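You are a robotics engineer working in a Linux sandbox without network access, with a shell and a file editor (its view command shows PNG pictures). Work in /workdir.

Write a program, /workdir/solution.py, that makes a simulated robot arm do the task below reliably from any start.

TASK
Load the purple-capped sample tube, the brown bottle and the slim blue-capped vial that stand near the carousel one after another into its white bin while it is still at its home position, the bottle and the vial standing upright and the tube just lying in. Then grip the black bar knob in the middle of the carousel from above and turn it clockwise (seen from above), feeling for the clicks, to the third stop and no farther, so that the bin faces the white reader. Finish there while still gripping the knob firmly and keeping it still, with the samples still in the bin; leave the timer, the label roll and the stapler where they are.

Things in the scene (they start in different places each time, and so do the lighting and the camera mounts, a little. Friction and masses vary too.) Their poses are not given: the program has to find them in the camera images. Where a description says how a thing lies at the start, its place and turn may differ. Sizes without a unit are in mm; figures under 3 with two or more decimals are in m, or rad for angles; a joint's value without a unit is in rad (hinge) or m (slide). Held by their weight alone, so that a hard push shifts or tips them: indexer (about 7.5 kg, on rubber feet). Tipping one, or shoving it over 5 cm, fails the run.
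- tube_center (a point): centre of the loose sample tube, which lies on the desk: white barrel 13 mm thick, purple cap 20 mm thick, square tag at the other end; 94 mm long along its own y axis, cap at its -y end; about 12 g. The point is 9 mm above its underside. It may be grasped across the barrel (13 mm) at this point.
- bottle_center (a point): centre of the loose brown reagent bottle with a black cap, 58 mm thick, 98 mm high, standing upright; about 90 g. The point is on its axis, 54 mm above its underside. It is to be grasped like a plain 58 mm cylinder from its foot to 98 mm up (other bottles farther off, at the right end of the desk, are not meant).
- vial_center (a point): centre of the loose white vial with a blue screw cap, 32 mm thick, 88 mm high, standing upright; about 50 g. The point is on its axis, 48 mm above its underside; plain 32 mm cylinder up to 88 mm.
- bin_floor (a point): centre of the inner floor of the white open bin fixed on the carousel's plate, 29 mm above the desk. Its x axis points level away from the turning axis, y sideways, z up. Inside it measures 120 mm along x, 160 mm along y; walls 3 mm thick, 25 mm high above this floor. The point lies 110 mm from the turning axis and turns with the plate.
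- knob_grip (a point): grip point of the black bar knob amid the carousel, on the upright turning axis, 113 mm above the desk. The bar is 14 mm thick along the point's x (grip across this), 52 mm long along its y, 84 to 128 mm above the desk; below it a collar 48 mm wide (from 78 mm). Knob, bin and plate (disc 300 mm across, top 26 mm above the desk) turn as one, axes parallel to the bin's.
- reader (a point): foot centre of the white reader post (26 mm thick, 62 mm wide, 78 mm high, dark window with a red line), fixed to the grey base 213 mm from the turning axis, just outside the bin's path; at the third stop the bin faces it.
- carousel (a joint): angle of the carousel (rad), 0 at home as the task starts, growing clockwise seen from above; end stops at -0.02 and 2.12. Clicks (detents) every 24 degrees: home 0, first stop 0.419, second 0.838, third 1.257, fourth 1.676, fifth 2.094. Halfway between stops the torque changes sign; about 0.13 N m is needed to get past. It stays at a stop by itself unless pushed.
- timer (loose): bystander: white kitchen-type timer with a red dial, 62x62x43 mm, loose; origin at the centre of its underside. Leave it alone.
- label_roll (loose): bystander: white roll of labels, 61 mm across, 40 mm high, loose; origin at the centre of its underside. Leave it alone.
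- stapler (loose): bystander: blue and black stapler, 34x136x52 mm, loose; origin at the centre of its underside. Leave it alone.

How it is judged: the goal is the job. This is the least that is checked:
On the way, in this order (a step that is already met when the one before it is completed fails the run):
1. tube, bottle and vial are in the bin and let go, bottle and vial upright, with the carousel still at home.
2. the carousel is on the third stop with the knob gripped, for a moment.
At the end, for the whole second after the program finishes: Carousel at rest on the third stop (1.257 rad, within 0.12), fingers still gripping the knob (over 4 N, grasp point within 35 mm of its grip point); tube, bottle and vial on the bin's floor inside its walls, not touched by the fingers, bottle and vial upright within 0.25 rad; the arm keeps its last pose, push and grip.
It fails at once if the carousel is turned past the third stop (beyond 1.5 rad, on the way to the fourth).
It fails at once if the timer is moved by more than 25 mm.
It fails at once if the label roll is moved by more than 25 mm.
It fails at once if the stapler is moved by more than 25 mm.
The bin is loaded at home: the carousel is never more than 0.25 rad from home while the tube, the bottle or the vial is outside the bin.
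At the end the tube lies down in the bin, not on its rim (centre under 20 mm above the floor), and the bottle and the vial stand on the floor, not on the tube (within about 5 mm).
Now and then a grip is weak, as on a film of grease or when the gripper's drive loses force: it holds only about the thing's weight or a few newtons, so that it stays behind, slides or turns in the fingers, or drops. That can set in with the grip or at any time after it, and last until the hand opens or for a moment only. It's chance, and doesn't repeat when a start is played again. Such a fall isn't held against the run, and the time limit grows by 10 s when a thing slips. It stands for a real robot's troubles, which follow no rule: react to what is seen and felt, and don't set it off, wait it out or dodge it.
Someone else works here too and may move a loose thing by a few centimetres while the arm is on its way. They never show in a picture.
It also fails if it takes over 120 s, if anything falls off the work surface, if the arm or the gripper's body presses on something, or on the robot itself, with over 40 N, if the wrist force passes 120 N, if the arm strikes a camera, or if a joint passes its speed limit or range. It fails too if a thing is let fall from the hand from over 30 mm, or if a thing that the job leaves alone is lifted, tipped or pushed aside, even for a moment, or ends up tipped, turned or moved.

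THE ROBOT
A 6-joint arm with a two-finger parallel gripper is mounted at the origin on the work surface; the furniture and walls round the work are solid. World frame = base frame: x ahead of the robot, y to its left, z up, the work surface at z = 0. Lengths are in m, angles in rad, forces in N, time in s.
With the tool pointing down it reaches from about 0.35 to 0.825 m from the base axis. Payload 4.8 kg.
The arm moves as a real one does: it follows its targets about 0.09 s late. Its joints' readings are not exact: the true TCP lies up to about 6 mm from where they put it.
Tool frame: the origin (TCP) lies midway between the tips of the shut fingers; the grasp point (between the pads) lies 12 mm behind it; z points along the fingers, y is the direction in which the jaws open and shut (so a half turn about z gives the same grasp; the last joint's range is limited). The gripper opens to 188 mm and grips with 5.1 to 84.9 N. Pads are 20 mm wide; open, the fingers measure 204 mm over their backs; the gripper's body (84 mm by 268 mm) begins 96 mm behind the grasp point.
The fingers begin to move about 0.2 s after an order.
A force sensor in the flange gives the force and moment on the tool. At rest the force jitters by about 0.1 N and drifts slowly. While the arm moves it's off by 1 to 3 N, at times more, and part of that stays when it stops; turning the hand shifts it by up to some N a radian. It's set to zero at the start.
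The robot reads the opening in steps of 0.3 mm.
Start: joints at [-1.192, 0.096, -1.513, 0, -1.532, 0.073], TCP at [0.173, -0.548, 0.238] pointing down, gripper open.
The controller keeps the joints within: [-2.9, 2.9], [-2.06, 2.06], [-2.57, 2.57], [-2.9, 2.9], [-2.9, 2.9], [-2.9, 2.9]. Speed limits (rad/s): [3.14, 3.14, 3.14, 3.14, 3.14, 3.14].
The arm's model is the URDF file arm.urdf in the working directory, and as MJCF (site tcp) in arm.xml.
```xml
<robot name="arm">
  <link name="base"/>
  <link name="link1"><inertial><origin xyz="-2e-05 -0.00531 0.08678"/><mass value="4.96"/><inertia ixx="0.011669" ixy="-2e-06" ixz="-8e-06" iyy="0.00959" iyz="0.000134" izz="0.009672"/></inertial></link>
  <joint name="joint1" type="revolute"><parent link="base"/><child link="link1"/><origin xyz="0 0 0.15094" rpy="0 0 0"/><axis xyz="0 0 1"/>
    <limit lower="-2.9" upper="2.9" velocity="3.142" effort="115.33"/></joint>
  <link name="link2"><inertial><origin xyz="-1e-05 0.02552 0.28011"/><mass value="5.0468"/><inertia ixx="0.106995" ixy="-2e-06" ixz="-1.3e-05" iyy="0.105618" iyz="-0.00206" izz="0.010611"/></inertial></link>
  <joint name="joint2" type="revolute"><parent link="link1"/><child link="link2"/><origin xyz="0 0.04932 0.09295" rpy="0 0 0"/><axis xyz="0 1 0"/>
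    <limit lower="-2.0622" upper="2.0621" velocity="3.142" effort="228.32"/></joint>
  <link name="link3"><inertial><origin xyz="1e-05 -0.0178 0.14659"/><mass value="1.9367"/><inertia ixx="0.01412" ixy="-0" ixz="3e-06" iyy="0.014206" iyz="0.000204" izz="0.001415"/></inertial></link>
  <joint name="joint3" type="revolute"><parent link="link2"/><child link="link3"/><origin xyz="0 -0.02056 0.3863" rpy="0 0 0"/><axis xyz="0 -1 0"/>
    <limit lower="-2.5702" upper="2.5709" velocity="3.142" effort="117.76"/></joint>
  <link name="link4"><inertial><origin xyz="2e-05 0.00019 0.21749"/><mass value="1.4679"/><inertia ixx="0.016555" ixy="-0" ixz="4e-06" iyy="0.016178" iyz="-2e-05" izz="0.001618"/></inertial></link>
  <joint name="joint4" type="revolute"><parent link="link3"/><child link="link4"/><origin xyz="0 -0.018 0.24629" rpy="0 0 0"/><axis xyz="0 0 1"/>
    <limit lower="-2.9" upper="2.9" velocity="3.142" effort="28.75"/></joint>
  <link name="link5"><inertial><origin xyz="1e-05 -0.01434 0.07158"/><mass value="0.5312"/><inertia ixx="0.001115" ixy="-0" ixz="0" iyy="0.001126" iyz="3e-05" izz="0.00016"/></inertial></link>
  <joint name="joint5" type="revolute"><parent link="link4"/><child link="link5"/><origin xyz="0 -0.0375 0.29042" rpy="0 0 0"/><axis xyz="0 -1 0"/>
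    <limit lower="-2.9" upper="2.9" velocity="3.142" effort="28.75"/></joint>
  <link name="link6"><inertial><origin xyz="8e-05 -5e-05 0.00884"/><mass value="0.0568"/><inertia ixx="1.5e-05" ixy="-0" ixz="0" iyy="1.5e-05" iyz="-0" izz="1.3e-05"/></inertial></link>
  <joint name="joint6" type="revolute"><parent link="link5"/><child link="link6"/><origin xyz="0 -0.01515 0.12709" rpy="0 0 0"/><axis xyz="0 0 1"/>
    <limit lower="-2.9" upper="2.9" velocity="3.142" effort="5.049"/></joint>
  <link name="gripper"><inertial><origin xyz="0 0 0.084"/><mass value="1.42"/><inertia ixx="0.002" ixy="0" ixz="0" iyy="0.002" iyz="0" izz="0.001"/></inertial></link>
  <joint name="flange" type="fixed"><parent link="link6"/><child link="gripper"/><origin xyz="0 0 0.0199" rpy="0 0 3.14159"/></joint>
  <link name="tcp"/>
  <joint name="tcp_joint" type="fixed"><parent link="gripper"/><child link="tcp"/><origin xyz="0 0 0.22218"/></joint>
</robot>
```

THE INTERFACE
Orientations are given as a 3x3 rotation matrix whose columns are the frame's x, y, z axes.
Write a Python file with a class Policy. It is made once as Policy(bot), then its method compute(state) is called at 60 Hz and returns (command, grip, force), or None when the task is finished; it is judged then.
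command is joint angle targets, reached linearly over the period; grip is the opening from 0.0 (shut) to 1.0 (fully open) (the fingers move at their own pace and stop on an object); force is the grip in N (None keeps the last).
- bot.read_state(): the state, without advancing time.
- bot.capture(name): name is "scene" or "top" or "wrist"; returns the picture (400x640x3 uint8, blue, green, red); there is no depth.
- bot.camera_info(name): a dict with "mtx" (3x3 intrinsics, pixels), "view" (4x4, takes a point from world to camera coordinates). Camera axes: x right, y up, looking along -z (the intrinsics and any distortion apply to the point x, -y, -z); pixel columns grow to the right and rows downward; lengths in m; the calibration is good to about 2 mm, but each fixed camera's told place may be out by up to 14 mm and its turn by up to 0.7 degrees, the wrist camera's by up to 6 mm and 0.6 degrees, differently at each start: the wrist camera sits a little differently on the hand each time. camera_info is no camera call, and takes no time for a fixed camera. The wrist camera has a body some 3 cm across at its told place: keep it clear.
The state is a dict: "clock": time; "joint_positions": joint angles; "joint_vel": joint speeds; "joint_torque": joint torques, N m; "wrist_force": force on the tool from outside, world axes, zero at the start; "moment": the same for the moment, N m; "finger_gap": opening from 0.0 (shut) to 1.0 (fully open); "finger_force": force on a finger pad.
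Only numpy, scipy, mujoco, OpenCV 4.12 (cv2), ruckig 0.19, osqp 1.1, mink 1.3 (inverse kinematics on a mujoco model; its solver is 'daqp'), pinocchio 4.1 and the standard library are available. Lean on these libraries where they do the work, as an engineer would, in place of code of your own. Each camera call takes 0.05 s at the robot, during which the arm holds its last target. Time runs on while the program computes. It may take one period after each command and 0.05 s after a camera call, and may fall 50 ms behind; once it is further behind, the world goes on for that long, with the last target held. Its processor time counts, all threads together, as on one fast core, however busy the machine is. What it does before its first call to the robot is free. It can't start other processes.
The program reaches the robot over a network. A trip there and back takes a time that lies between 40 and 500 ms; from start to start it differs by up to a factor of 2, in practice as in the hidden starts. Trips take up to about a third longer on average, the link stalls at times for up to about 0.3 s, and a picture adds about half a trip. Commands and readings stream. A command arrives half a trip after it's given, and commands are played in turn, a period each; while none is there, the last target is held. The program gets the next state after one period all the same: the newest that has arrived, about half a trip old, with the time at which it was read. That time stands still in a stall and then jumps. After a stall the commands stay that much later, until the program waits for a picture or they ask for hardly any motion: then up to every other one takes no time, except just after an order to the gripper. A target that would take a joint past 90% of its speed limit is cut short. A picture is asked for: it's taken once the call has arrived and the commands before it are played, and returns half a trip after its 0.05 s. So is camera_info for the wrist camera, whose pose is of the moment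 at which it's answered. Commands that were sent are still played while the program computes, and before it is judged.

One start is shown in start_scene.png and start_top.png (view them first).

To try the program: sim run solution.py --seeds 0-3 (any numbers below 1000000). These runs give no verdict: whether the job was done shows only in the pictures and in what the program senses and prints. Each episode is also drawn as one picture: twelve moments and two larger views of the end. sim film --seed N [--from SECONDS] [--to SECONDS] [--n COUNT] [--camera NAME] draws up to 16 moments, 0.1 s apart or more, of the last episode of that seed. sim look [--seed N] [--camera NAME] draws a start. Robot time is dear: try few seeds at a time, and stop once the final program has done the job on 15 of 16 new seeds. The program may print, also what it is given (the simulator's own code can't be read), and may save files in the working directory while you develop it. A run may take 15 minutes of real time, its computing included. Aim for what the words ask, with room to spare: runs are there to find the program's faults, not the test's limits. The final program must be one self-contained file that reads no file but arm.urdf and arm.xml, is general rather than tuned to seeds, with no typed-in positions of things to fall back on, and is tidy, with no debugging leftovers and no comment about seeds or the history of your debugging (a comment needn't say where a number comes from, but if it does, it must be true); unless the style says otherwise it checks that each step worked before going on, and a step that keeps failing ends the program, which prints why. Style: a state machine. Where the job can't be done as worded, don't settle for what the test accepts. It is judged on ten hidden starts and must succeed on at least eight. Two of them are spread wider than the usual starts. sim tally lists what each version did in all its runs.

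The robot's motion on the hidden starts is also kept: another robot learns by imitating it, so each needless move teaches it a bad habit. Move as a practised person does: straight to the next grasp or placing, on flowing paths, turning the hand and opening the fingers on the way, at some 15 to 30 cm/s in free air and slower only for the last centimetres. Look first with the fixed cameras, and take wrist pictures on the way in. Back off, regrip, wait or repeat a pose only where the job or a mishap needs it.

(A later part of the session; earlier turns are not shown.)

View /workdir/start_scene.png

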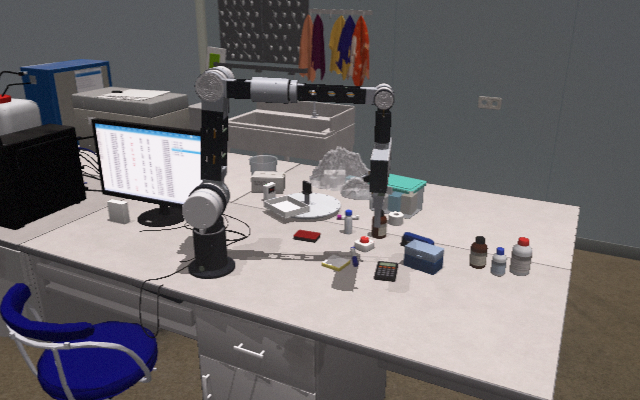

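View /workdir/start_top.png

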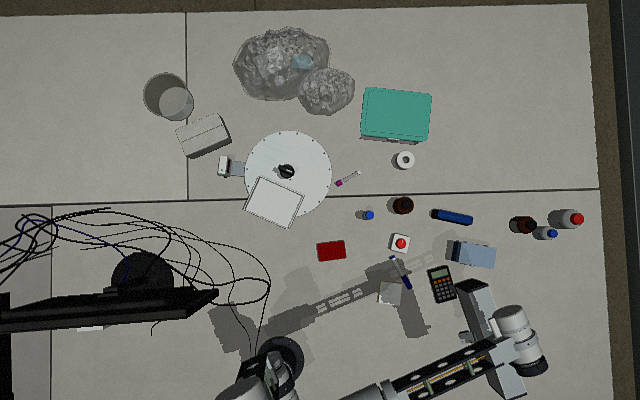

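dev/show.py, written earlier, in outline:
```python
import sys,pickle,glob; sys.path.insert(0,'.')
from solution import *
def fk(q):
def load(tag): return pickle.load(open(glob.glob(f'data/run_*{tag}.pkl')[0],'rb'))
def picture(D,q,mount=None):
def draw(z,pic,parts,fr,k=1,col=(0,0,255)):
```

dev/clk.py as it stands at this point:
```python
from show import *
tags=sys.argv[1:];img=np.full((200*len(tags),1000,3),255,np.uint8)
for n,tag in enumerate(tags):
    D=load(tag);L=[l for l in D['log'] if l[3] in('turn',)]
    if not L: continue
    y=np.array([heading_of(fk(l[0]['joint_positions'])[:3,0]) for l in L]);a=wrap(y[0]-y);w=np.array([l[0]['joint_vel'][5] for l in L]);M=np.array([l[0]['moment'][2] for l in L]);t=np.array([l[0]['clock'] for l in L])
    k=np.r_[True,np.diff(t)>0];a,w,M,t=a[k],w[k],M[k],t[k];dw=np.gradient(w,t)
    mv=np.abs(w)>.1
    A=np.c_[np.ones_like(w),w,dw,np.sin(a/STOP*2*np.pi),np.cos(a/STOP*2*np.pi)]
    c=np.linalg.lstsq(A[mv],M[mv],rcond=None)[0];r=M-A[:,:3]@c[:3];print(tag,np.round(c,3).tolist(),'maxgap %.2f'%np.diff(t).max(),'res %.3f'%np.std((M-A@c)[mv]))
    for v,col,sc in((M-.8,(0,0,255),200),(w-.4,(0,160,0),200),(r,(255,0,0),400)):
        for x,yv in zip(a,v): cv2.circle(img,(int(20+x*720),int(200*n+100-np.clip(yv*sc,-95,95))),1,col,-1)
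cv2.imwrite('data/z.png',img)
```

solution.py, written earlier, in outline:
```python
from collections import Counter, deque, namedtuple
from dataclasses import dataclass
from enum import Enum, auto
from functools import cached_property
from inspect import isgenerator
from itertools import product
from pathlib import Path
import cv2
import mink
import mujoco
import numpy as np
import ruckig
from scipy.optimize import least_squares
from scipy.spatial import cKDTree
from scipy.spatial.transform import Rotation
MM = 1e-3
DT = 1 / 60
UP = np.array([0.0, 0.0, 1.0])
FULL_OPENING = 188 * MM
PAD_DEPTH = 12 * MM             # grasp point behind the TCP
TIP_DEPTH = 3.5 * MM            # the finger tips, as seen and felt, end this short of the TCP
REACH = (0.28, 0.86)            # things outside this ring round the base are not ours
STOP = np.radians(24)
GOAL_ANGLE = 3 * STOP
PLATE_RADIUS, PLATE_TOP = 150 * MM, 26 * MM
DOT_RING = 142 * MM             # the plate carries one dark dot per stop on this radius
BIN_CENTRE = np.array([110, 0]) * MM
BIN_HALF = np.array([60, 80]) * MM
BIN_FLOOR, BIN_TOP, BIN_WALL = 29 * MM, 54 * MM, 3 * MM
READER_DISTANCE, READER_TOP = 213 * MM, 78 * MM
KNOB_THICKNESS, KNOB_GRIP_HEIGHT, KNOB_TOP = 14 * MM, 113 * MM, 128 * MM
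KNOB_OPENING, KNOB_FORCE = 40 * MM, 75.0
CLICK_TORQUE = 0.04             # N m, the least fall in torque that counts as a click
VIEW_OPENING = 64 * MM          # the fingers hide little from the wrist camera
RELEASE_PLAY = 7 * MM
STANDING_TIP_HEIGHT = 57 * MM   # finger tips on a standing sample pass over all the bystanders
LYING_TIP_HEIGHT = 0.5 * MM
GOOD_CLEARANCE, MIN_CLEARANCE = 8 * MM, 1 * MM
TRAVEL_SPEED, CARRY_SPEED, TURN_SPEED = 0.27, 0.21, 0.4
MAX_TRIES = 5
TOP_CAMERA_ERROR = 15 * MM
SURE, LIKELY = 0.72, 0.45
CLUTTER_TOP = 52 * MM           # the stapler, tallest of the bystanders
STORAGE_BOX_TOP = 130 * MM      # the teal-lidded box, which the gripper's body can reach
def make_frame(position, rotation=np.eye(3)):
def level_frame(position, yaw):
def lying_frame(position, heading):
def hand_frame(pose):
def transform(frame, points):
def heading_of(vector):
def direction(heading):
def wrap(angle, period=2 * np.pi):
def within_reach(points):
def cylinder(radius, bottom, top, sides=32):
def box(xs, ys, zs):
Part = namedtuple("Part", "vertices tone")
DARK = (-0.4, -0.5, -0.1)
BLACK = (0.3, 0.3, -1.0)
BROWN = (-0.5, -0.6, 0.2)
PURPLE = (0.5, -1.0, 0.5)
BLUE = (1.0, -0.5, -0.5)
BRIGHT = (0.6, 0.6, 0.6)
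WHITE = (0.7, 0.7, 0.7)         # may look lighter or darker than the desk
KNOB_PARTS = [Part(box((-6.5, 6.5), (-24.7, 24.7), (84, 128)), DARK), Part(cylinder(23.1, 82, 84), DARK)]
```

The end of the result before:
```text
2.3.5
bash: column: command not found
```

```bash
cd /workdir && cat data/t0.txt data/t12.txt data/t24.txt data/t36.txt | tr -s ' ' | sed 's/L0...//g' | paste - - ; cat > dev/clk2.py <<'E'
from show import *
import solution
for tag in sys.argv[1:]:
    D=load(tag);L=[l for l in D['log'] if l[3] in('turn',)]
    y0=L[0][2][3];R={l[0]['clock']:(wrap(y0-heading_of(fk(l[0]['joint_positions'])[:3,0])),l[0]['joint_vel'][5],l[0]['moment'][2]) for l in L}
    out=[]
    for th in np.arange(0,.3,.01):
        solution.CLICK_TORQUE=th;out.append(list(feel_clicks(R).values()))
    print(tag,np.sum(out,0),'%.3f'%list(R.values())[-1][0])
E
python dev/clk2.py 5572 6272
```

```text
0 [] 0.76s | tube 0.69  | bottle 0.97 0.51  | vial 0.95 0.57 	1 [] 0.73s | tube 0.79  | bottle 0.91 0.47  | vial 0.91 0.51 
2 [] 0.91s | tube 0.73  | bottle 0.97 0.52  | vial 0.95 0.57 	3 [] 0.82s | tube 0.72  | bottle 0.97 0.52  | vial 0.91 0.55 
4 [] 1.11s | tube 0.86  | bottle 0.95 0.54  | vial 0.93 0.54 	5 [] 0.82s | tube 0.84  | bottle 0.96 0.51  | vial 0.79 0.60 
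6 [] 0.77s | tube 0.79  | bottle 0.89 0.44  | vial 0.90 0.57 	7 [] 0.83s | tube 0.81  | bottle 0.91 0.49  | vial 0.95 0.57 
8 [] 0.84s | tube 0.86  | bottle 0.95 0.48  | vial 0.91 0.57 	9 [] 1.12s | tube 0.85  | bottle 0.96 0.47  | vial 0.88 0.52 
10 [] 0.57s | tube 0.78  | bottle 0.91 0.41  | vial 0.85 0.57 	11 [] 0.79s | tube 0.79  | bottle 0.96 0.51  | vial 0.93 0.52 
12 [] 0.97s | tube 0.66  | bottle 0.94 0.47  | vial 0.90 0.60 	13 [] 0.82s | tube 0.84  | bottle 0.92 0.45  | vial 0.87 0.57 
14 [] 0.88s | tube 0.76  | bottle 0.91 0.45  | vial 0.92 0.57 	15 [] 0.82s | tube 0.71  | bottle 0.85 0.34  | vial 0.81 0.59 
16 [] 0.78s | tube 0.91  | bottle 0.96 0.51  | vial 0.85 0.55 	17 [] 0.72s | tube 0.72  | bottle 0.95 0.44  | vial 0.93 0.57 
18 [] 0.96s | tube 0.73  | bottle 0.93 0.55  | vial 0.89 0.52 	19 [] 0.74s | tube 0.73  | bottle 0.91 0.46  | vial 0.90 0.56 
20 [] 0.58s | tube 0.75  | bottle 0.72 0.32  | vial 0.93 0.55 	21 [] 0.50s | tube 0.70  | bottle 0.92 0.49  | vial 0.94 0.56 
22 [] 0.97s | tube 0.88  | bottle 0.96 0.50  | vial 0.85 0.57 	23 [] 0.70s | tube 0.90  | bottle 0.96 0.51  | vial 0.94 0.50 
24 [] 0.72s | tube 0.87  | bottle 0.94 0.49  | vial 0.87 0.60 	25 [] 0.68s | tube 0.85  | bottle 0.87 0.44  | vial 0.92 0.58 
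26 [] 0.75s | tube 0.74  | bottle 0.94 0.44  | vial 0.92 0.54 	27 [] 1.03s | tube 0.70  | bottle 0.88 0.44  | vial 0.85 0.56 
28 [] 0.85s | tube 0.80  | bottle 0.98 0.45  | vial 0.93 0.57 	29 [] 0.96s | tube 0.77  | bottle 0.97 0.51  | vial 0.93 0.56 
30 [] 0.80s | tube 0.75  | bottle 0.95 0.49  | vial 0.83 0.56 	31 [] 1.20s | tube 0.70  | bottle 0.97 0.49  | vial 0.89 0.60 
32 [] 1.07s | tube 0.81 0.43  | bottle 0.86 0.47  | vial 0.93 0.54 	33 [] 0.81s | tube 0.76  | bottle 0.95 0.48  | vial 0.91 0.56 
34 [] 0.75s | tube 0.72  | bottle 0.91 0.41  | vial 0.80 0.59 	35 [] 0.75s | tube 0.73  | bottle 0.74 0.42  | vial 0.87 0.56 
36 [] 0.94s | tube 0.70  | bottle 0.97 0.45  | vial 0.89 0.58 	37 [] 0.95s | tube 0.71  | bottle 0.93 0.52  | vial 0.92 0.56 
38 [] 1.01s | tube 0.84  | bottle 0.83 0.47  | vial 0.90 0.55 	39 [] 0.91s | tube 0.75  | bottle 0.97 0.50  | vial 0.92 0.54 
40 [] 1.17s | tube 0.77  | bottle 0.95 0.48  | vial 0.89 0.56 	41 [] 0.84s | tube 0.75  | bottle 0.97 0.39  | vial 0.91 0.66 
42 [] 0.82s | tube 0.73  | bottle 0.85 0.47  | vial 0.86 0.59 	43 [] 0.84s | tube 0.67  | bottle 0.97 0.47  | vial 0.84 0.58 
44 [] 1.16s | tube 0.89  | bottle 0.95 0.50  | vial 0.91 0.51 	45 [] 0.77s | tube 0.74  | bottle 0.93 0.57  | vial 0.92 0.50 
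46 [] 0.78s | tube 0.78  | bottle 0.93 0.35  | vial 0.84 0.63 	47 [] 1.08s | tube 0.83  | bottle 0.97 0.52  | vial 0.92 0.52 
5572 [15 17 19] 1.253
6272 [17 20 19] 1.251
```

```bash
cd /workdir && sim run dev/wrap.py --seeds 5,8,9 2>&1 | tail -60
```

```text
seed 5: ran (41.28 s, 1.14 s of it while the program computed)
  peaks (forces smoothed over 0.04 s; joint_speed as a share of its limit): {'wrist_N': 11.23, 'joint_speed': 0.56}
  printed:
    [ 11.1 s] the tube is set down in the bin
    [ 20.6 s] the bottle is set down in the bin
    [ 30.8 s] the vial is set down in the bin
    [ 38.9 s] felt the clicks into stops [1, 2, 3]
    [ 39.6 s] done: the carousel is seen to be at 1.26 rad
    saved 1799223157107
seed 8: ran (50.79 s, 0.98 s of it while the program computed)
  peaks (forces smoothed over 0.04 s; joint_speed as a share of its limit): {'wrist_N': 11.43, 'joint_speed': 0.56}; upsets: ['tube was moved 16 mm at 3.9 s']
  printed:
    [ 11.8 s] the tube is set down in the bin
    [ 23.2 s] the bottle is set down in the bin
    [ 28.7 s] the vial slipped out of the fingers; trying again
    [ 37.2 s] the vial is set down in the bin
    [ 45.0 s] a click was not felt; trying again
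    [ 48.5 s] felt the clicks into stops []
    [ 49.1 s] done: the carousel is seen to be at 1.26 rad
    saved 1799223193659
seed 9: ran (45.24 s, 1.3 s of it while the program computed)
  peaks (forces smoothed over 0.04 s; joint_speed as a share of its limit): {'wrist_N': 8.55, 'joint_speed': 0.54}; upsets: ['tube was moved 22 mm at 2.9 s']
  printed:
    [ 10.2 s] the tube is set down in the bin
    [ 18.4 s] the bottle is set down in the bin
    [ 23.5 s] the vial slipped out of the fingers; trying again
    [ 27.5 s] the vial slipped out of the fingers; trying again
    [ 35.6 s] the vial is set down in the bin
    [ 43.2 s] felt the clicks into stops [1, 2, 3]
    [ 43.6 s] done: the carousel is seen to be at 1.26 rad
    saved 1799223203985
seed 5 drawn, picture: /workdir/pics/film_14_5.png
seed 8 drawn, picture: /workdir/pics/film_14_8.png
seed 9 drawn, picture: /workdir/pics/film_14_9.png
3 run
```

```bash
cd /workdir && python dev/show.py 3985; python dev/show.py 3985 21.5 28 6; python dev/clk2.py 3659; python dev/clk.py 3659 3985 7107; cp data/z.png data/za.png; python dev/show.py 3985 >/dev/null
```

View /workdir/data/z.png

View /workdir/data/za.png

```text
0.0:survey 1.5:choose 1.5:approach 3.3:sight 3.8:grasp 5.7:carry 8.1:check_bin 8.5:set_down 10.2:choose 10.2:approach 11.8:sight 12.3:grasp 13.8:carry 16.1:check_bin 16.5:set_down 18.4:choose 18.4:approach 20.6:sight 21.1:grasp 22.6:carry 23.5:approach 24.2:sight 24.7:grasp 26.4:carry 27.5:approach 28.2:sight 28.7:grasp 30.5:carry 32.9:check_bin 33.5:set_down 35.6:choose 35.6:approach_knob 37.3:sight_knob 37.9:grip_knob 39.3:turn 43.2:verify
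3.8 sight desk 0.0 [672.7 -87.7] 153.8  t [ 374.4 -305.6    9. ] 0.66 b [ 617.4 -294.2   49. ] 0.00 v [ 516.  -380.4   44. ] 0.04
8.5 check_bin desk 0.0 [659.  -92.4] 154.4  t [552.8 -80.7 116. ] 0.54 b [ 603.7 -298.8   49. ] 0.10 v [ 502.3 -385.    44. ] 0.00
12.3 sight desk 0.0 [659.  -92.4] 154.4  t [538.7 -89.   38. ] 0.00 b [ 605.8 -299.9   49. ] 0.83 v [ 502.3 -385.    44. ] 0.87
16.5 check_bin desk 0.0 [660.1 -92.1] 154.4  t [544.4 -90.   38. ] 0.24 b [592.7 -15.5 137.5] 0.52 v [ 502.3 -385.    44. ] 0.00
21.1 sight desk 0.0 [660.1 -92.1] 154.4  t [544.4 -90.   38. ] 0.00 b [594.  -17.2  78. ] 0.00 v [ 503.5 -384.2   44. ] 0.91
24.7 sight desk 0.0 [660.1 -92.1] 154.4  t [544.4 -90.   38. ] 0.23 b [594.  -17.2  78. ] 0.00 v [ 497.2 -380.5   44. ] 0.20
28.7 sight desk 0.0 [660.1 -92.1] 154.4  t [544.4 -90.   38. ] 0.17 b [594.  -17.2  78. ] 0.00 v [ 493.6 -377.6   44. ] 0.24
33.5 check_bin desk 0.0 [659.6 -92. ] 154.6  t [539.6 -89.   38. ] 0.63 b [594.9 -17.8  78. ] 0.80 v [531.1 -37.2 133.2] 0.63
37.9 sight_knob desk 0.0 [659.8 -92.3] 154.5  t [543.5 -91.4  38. ] 0.31 b [594.9 -18.6  78. ] 0.77 v [527.8 -40.3  73. ] 0.93
21.57 grasp [ 503.5 -384.2   71. ] [ 502.6 -386.3  107.8] F [-0.7  1.7  0.2] M [-0.5  0.9 -0.9] g 54.0 64.0 0.0
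21.66 grasp [ 503.5 -384.2   62.9] [ 504.5 -386.8  104.5] F [-0.8  2.1  1.7] M [-2.1 -2.9  0.5] g 54.0 57.0 0.0
21.79 grasp [ 503.5 -384.2   57.3] [ 504.9 -385.7   87.7] F [-0.4  2.   0.3] M [ 0.6 -0.5 -1.7] g 54.0 54.2 0.0
21.88 grasp [ 503.5 -384.2   54.2] [ 504.2 -384.9   76.1] F [-0.2  2.1 -0.7] M [-0.5 -0.8 -1.2] g 54.0 54.2 0.0
21.98 grasp [ 503.5 -384.2   53.5] [ 503.9 -384.5   67.2] F [-0.7  1.6  0. ] M [-0.4  0.4 -0.7] g 54.0 54.2 0.0
22.07 grasp [ 503.5 -384.2   53.5] [ 503.7 -384.3   60.6] F [-0.1  1.5  0.1] M [ 1.4 -0.4 -2. ] g 0.0 53.8 0.0
22.15 grasp [ 503.5 -384.2   53.5] [ 503.6 -384.3   56.6] F [-0.5  1.8 -0.1] M [ 0.6 -0.8 -1.1] g 0.0 53.8 0.0
22.27 grasp [ 503.5 -384.2   53.5] [ 503.6 -384.2   53.9] F [-0.8  1.8 -0.3] M [ 0.2  0.6 -0.7] g 0.0 53.8 0.0
22.38 grasp [ 503.5 -384.2   53.5] [ 503.7 -384.3   53.7] F [-0.8  1.6 -0.2] M [-0.9 -2.3 -0.1] g 0.0 53.8 0.0
22.48 grasp [ 503.5 -384.2   53.5] [ 503.7 -384.3   53.7] F [-0.7  1.5 -0.1] M [-1.2 -1.  -1.1] g 0.0 48.8 0.0
22.58 carry [ 503.5 -384.2   53.5] [ 503.7 -384.3   53.7] F [-0.1  1.1 -0.4] M [-3.3  0.8 -0.1] g 0.0 31.7 16.0
22.64 carry [ 503.5 -384.2   54.9] [ 503.7 -384.3   53.7] F [-0.2  1.7 -0.5] M [-1.4  0.1  0.5] g 0.0 31.7 16.0
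22.73 carry [ 503.5 -384.2   62.5] [ 503.7 -384.3   53.7] F [-0.5  1.6 -0.3] M [-2.3  0.5  0.4] g 0.0 31.7 16.0
22.88 carry [ 503.5 -384.2   77.1] [ 503.7 -384.3   53.7] F [0.1 1.8 0.1] M [ 0.2 -1.1 -0.3] g 0.0 32.0 2.9
22.96 carry [ 503.5 -384.2   93.8] [ 503.7 -384.3   53.7] F [-0.5  1.5 -0.3] M [-0.5 -1.  -0.4] g 0.0 32.0 2.9
23.09 carry [ 503.5 -384.1  110.6] [ 500.5 -382.1   54.5] F [-1.1  0.9 -2.7] M [ 0.5  0.4 -0.4] g 0.0 32.0 2.9
23.18 carry [ 503.7 -381.2  126.7] [ 498.1 -380.5   66.3] F [-1.3  1.6 -1.6] M [-0.8  0.6 -0.9] g 0.0 32.0 2.9
23.29 carry [ 504.5 -371.   138.1] [ 501.5 -382.8   87.3] F [-0.1  2.  -1.1] M [-3.4 -3.3 -1.5] g 0.0 21.2 0.0
23.38 carry [ 505.2 -361.4  145.1] [ 504.4 -384.7  104.5] F [ 1.1  1.  -1.1] M [ -8.1 -10.4   1. ] g 0.0 3.2 0.0
23.48 carry [ 505.4 -357.3  148.1] [ 504.3 -383.2  120.4] F [-0.6  0.9  0.1] M [-7.7 -0.7 -0.1] g 0.0 0.6 0.0
23.58 approach [ 505.4 -357.3  148.5] [ 504.8 -374.8  135.4] F [-0.7  1.7 -0.3] M [-3.6  3.7 -0.8] g 64.0 0.3 0.0
23.68 approach [ 505.2 -359.   151.8] [ 506.6 -364.8  146. ] F [-0.2  2.3  1.3] M [-0.1 -0.5 -0.1] g 64.0 0.3 0.0
23.78 approach [ 504.3 -363.9  156.5] [ 509.  -353.9  150. ] F [ 1.9  5.9 -0.4] M [ 38.3 -23.1   0.3] g 64.0 0.3 0.0
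23.88 approach [ 503.2 -370.8  158. ] [ 507.  -354.7  149.7] F [-0.8  1.3 -0.3] M [-1.5  3.9 -0.1] g 64.0 0.3 0.0
23.98 approach [ 502.1 -377.4  158. ] [ 504.7 -356.3  150. ] F [ 0.2  1.7 -1.6] M [ 4.  -2.3 -0.9] g 64.0 3.2 0.0
24.07 approach [ 501.4 -381.5  158. ] [ 504.  -358.9  154.8] F [-0.4  1.4 -0.9] M [2.5 1.3 0.2] g 64.0 20.9 0.0
24.18 approach [ 501.2 -382.6  158. ] [ 505.2 -365.9  159.9] F [-0.1  2.3  0.6] M [-0.2 -5.8 -1.1] g 64.0 44.3 0.0
24.28 sight [ 501.2 -382.6  158. ] [ 502.5 -375.4  159.2] F [-0.1  2.1 -0.3] M [-4.7 -0.5 -1.5] g 64.0 61.8 0.0
24.38 grasp [ 501.2 -382.6  158. ] [ 500.1 -382.1  158.6] F [-0.1  1.6 -0.3] M [-3.6 -2.5  0.4] g 54.0 63.7 0.0
24.82 grasp [ 501.  -382.5  156.6] [ 500.4 -383.7  158. ] F [-0.4  1.7 -0.1] M [-1.7  1.3 -0. ] g 54.0 64.0 0.0
24.93 grasp [ 500. -382.  149.] [ 500.4 -383.7  158. ] F [-0.7  1.2 -0.2] M [-2.  -0.1  0.1] g 54.0 64.0 0.0
24.99 grasp [ 498.6 -381.2  133.8] [ 500.5 -383.6  158. ] F [-0.5  1.6  0.1] M [-1.6 -1.  -0.8] g 54.0 64.0 0.0
25.11 grasp [ 497.5 -380.6  115.8] [ 500.8 -383.1  158. ] F [-1.1  1.9  0.2] M [-1.5 -2.1  0. ] g 54.0 64.0 0.0
25.19 grasp [ 497.2 -380.5   99.4] [ 501.6 -383.5  156.3] F [-0.3  2.1  2.3] M [-2.5 -2.1  0.4] g 54.0 57.0 0.0
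25.32 grasp [ 497.2 -380.5   85.5] [ 501.1 -383.   143.1] F [-0.8  1.6  1.5] M [-2.3 -2.6 -1. ] g 54.0 54.2 0.0
25.40 grasp [ 497.2 -380.5   74.1] [ 499.3 -381.8  129.5] F [-1.   1.4  0.3] M [ 0.1  0.6 -1.2] g 54.0 54.2 0.0
25.51 grasp [ 497.2 -380.5   65.2] [ 497.6 -380.7  109.9] F [-1.   1.6  0.2] M [ 0.6  0.2 -0.1] g 54.0 54.2 0.0
25.61 grasp [ 497.2 -380.5   58.8] [ 497.4 -380.5   94.2] F [-0.3  1.4  0.2] M [-0.3 -1.1  0.2] g 54.0 53.8 0.0
25.73 grasp [ 497.2 -380.5   54.9] [ 497.3 -380.5   79.1] F [ 0.3  1.4 -0.4] M [-1.5 -0.2 -0.8] g 54.0 53.8 0.0
25.82 grasp [ 497.2 -380.5   53.5] [ 497.3 -380.4   69.1] F [-0.8  2.3 -0.8] M [-0.3 -1.  -1.3] g 54.0 53.8 0.0
25.93 grasp [ 497.2 -380.5   53.5] [ 497.3 -380.4   61.6] F [-0.2  1.7 -0.4] M [-0.3 -0.9 -1.3] g 0.0 53.8 0.0
25.99 grasp [ 497.2 -380.5   53.5] [ 497.3 -380.4   58. ] F [-0.3  1.7  0.2] M [-0.7 -1.2  0.5] g 0.0 53.8 0.0
26.07 grasp [ 497.2 -380.5   53.5] [ 497.3 -380.4   55.2] F [-0.5  1.7 -0.3] M [ 0.5 -0.8 -0.9] g 0.0 53.8 0.0
26.19 grasp [ 497.2 -380.5   53.5] [ 497.3 -380.5   53.7] F [-0.6  1.9  0.1] M [-0.4 -1.6  0.2] g 0.0 53.8 0.0
26.33 grasp [ 497.2 -380.5   53.5] [ 497.4 -380.5   53.7] F [-0.4  1.6  0.1] M [ 0.6 -1.3 -0.3] g 0.0 52.3 0.0
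26.42 grasp [ 497.2 -380.5   53.5] [ 497.4 -380.5   53.7] F [-0.6  2.   0.2] M [-0.2 -0.6 -1.7] g 0.0 37.4 0.0
26.53 carry [ 497.2 -380.5   54. ] [ 497.4 -380.5   53.7] F [-0.6  1.5 -0.1] M [-1.4 -1.2 -0.8] g 0.0 31.7 16.0
26.60 carry [ 497.2 -380.5   59. ] [ 497.4 -380.5   53.7] F [-0.3  1.8 -0.4] M [-1.9 -1.8 -1.3] g 0.0 31.7 16.0
26.72 carry [ 497.2 -380.5   71.7] [ 497.4 -380.5   53.7] F [-0.7  2.1 -0.1] M [ 2.  -2.7 -1.3] g 0.0 31.7 4.2
26.83 carry [ 497.2 -380.5   88.2] [ 497.4 -380.5   53.7] F [-0.4  2.1 -0. ] M [ 2.  -1.5 -0.4] g 0.0 32.0 4.0
26.92 carry [ 497.2 -380.5  105. ] [ 497.4 -380.5   53.7] F [-0.2  1.7 -0.1] M [ 1.1 -2.  -0.5] g 0.0 32.0 4.0
27.03 carry [ 497.4 -379.   121.6] [ 495.6 -379.3   55.7] F [-0.7  1.4 -3.4] M [-2.   2.6  0.4] g 0.0 32.0 4.0
27.11 carry [ 498.1 -371.5  135.1] [ 493.4 -377.7   66.3] F [ 0.6  1.2 -2.3] M [-1.4  0.3 -1.2] g 0.0 31.7 4.0
27.18 carry [ 499.5 -355.6  140.9] [ 494.7 -378.5   80.7] F [ 0.6  1.3 -1.4] M [-1.  -1.7 -0.3] g 0.0 31.4 3.9
27.32 carry [ 501.1 -338.5  142.7] [ 498.  -380.8  106. ] F [-0.3  1.7  0.2] M [-1.7 -3.2 -0.2] g 0.0 2.5 0.0
27.43 carry [ 501.9 -329.5  143.7] [ 497.5 -380.1  124.5] F [ 0.2  0.8 -0.2] M [-5.  -4.4  0.3] g 0.0 0.3 0.0
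27.52 approach [ 502.1 -328.1  143.9] [ 498.3 -370.7  137.4] F [-0.1  1.2  0.2] M [ 5.3 -1.  -0.5] g 64.0 0.3 0.0
27.60 approach [ 501.8 -329.9  145.9] [ 501.8 -359.4  144. ] F [1.  0.1 1.7] M [-11.2  -6.9   0.3] g 64.0 0.3 0.0
27.73 approach [ 500.8 -337.5  151.8] [ 502.8 -333.9  145. ] F [-1.6  2.4 -0.4] M [-0.7  0.4 -1.5] g 64.0 0.3 0.0
27.80 approach [ 499.1 -350.5  157. ] [ 503.1 -325.5  145. ] F [-0.4  1.7 -0.4] M [-0.7 -3.4 -0.4] g 64.0 0.3 0.0
27.93 approach [ 497.3 -364.5  158. ] [ 502.4 -324.4  144.6] F [-0.6  1.  -0.2] M [-3.7 -1.2 -0.1] g 64.0 0.3 0.0
27.99 approach [ 496.  -374.9  158. ] [ 502.  -325.5  145. ] F [-0.2  2.6 -2. ] M [12.4 -6.4  0.6] g 64.0 1.3 0.0
3659 [0 0 0] 0.413
3659 [0.689, 0.151, 0.018, -0.149, -0.059] maxgap 2.96 res 0.188
3985 [0.037, 2.115, -0.079, 0.091, -0.059] maxgap 0.09 res 0.023
7107 [0.223, 2.106, -0.05, 0.109, -0.061] maxgap 0.24 res 0.033
```

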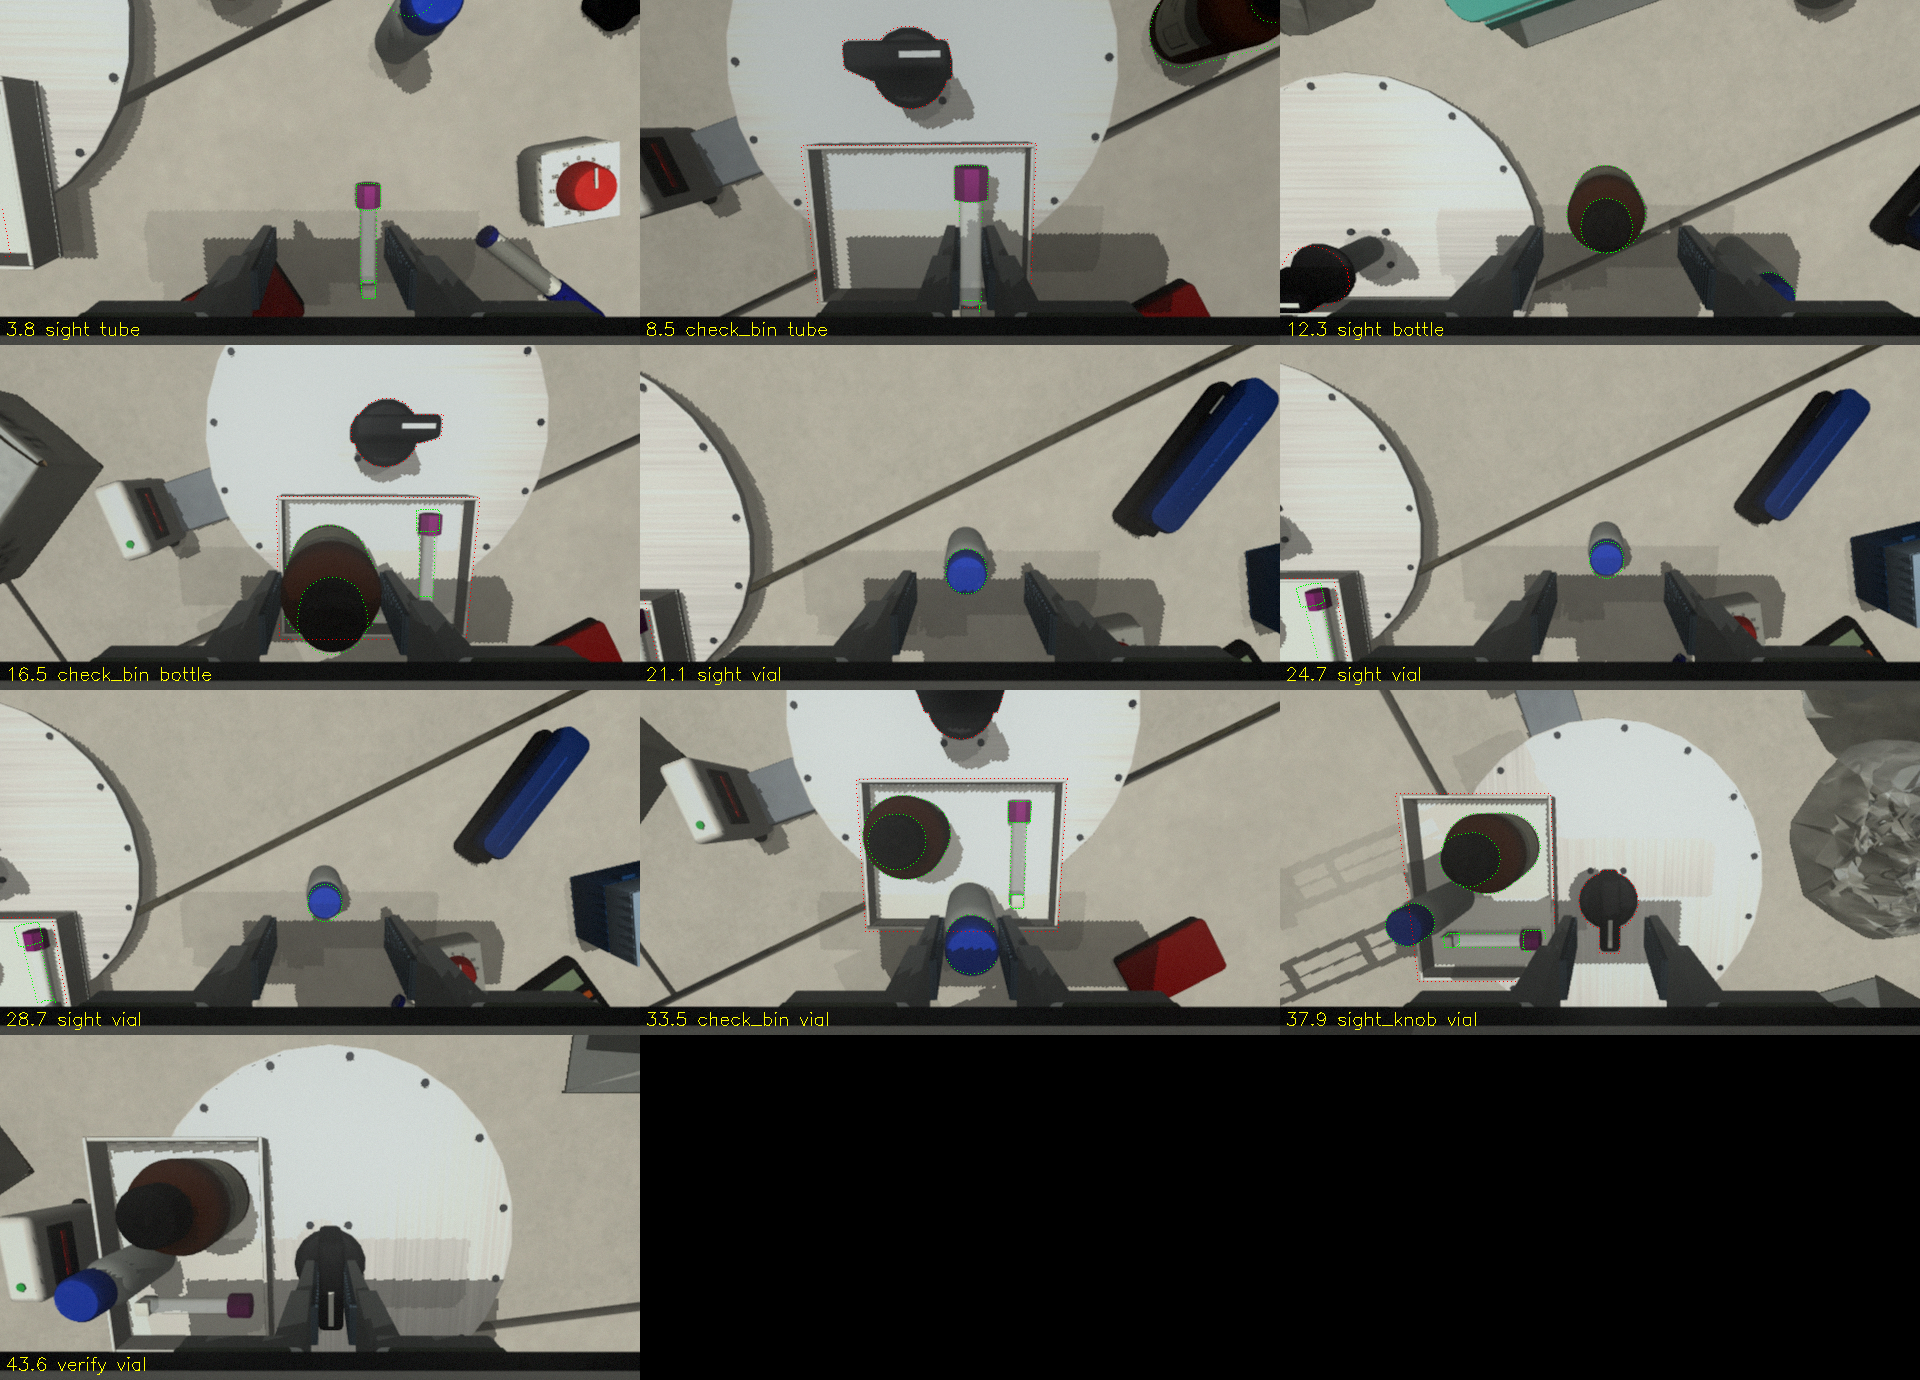

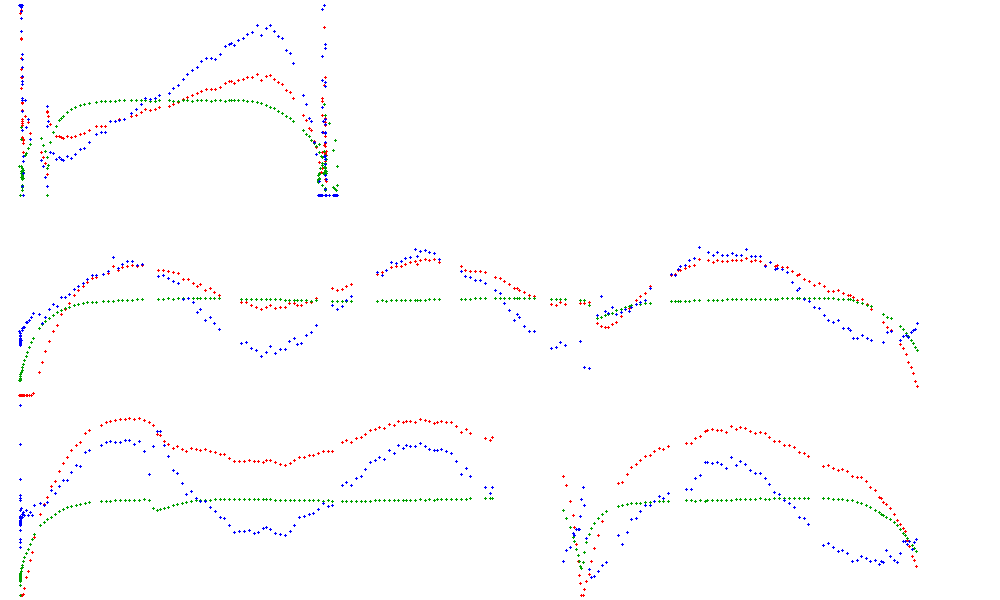

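```bash
cd /workdir && python dev/show.py 3659
```

View /workdir/data/z.png

```text
0.0:survey 1.7:choose 1.7:approach 4.1:sight 4.8:grasp 6.8:carry 9.5:check_bin 10.1:set_down 11.8:choose 11.8:approach 14.4:sight 15.1:grasp 16.6:carry 20.3:check_bin 21.0:set_down 23.2:choose 23.2:approach 25.4:sight 26.0:grasp 27.6:carry 28.7:approach 29.4:sight 30.1:grasp 32.0:carry 34.5:check_bin 35.1:set_down 37.2:choose 37.2:approach_knob 38.9:sight_knob 39.6:grip_knob 42.4:turn 45.0:approach_knob 45.6:sight_knob 46.2:grip_knob 47.9:turn 48.5:verify
4.8 sight desk 0.0 [574.4  -7.2] 154.0  t [ 618.4 -319.8    9. ] 0.56 b [ 493.5 -519.3   49. ] 0.00 v [ 440.9 -295.2   44. ] 0.00
10.1 check_bin desk 0.0 [573.8  -0.5] 154.6  t [454.7  -1.8 117.3] 0.33 b [ 493.  -512.5   49. ] 0.00 v [ 440.3 -288.5   44. ] 0.00
15.1 sight desk 0.0 [573.8  -0.5] 154.6  t [453.4   2.5  38. ] 0.00 b [ 496.7 -510.6   49. ] 0.91 v [ 440.3 -288.5   44. ] 0.00
21.0 check_bin desk 0.0 [575.6   0.4] 154.6  t [448.3   2.6  38. ] 0.39 b [506.6  76.3 137.6] 0.84 v [ 440.3 -288.5   44. ] 0.00
26.0 sight desk 0.0 [575.6   0.4] 154.6  t [448.3   2.6  38. ] 0.00 b [509.2  75.   78. ] 0.00 v [ 442.3 -287.    44. ] 0.97
30.1 sight desk 0.0 [575.6   0.4] 154.6  t [448.3   2.6  38. ] 0.00 b [509.2  75.   78. ] 0.00 v [ 436.6 -284.3   44. ] 0.96
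35.1 check_bin desk 0.0 [575.5   0. ] 154.8  t [451.9  -0.8  38. ] 0.71 b [510.8  74.7  78. ] 0.84 v [443.9  55.4 132.1] 0.53
39.6 sight_knob desk 0.0 [574.4   0.4] 106.8  t [491.1  91.6  38. ] 0.20 b [586.5  98.5  78. ] 0.01 v [525.6 134.   73. ] 0.00
46.2 sight_knob desk 0.0 [575.8  -0.5] 83.3  t [536.  116.4  38. ] 0.18 b [626.2  84.5  78. ] 0.32 v [584.6 141.5  73. ] 0.12
```

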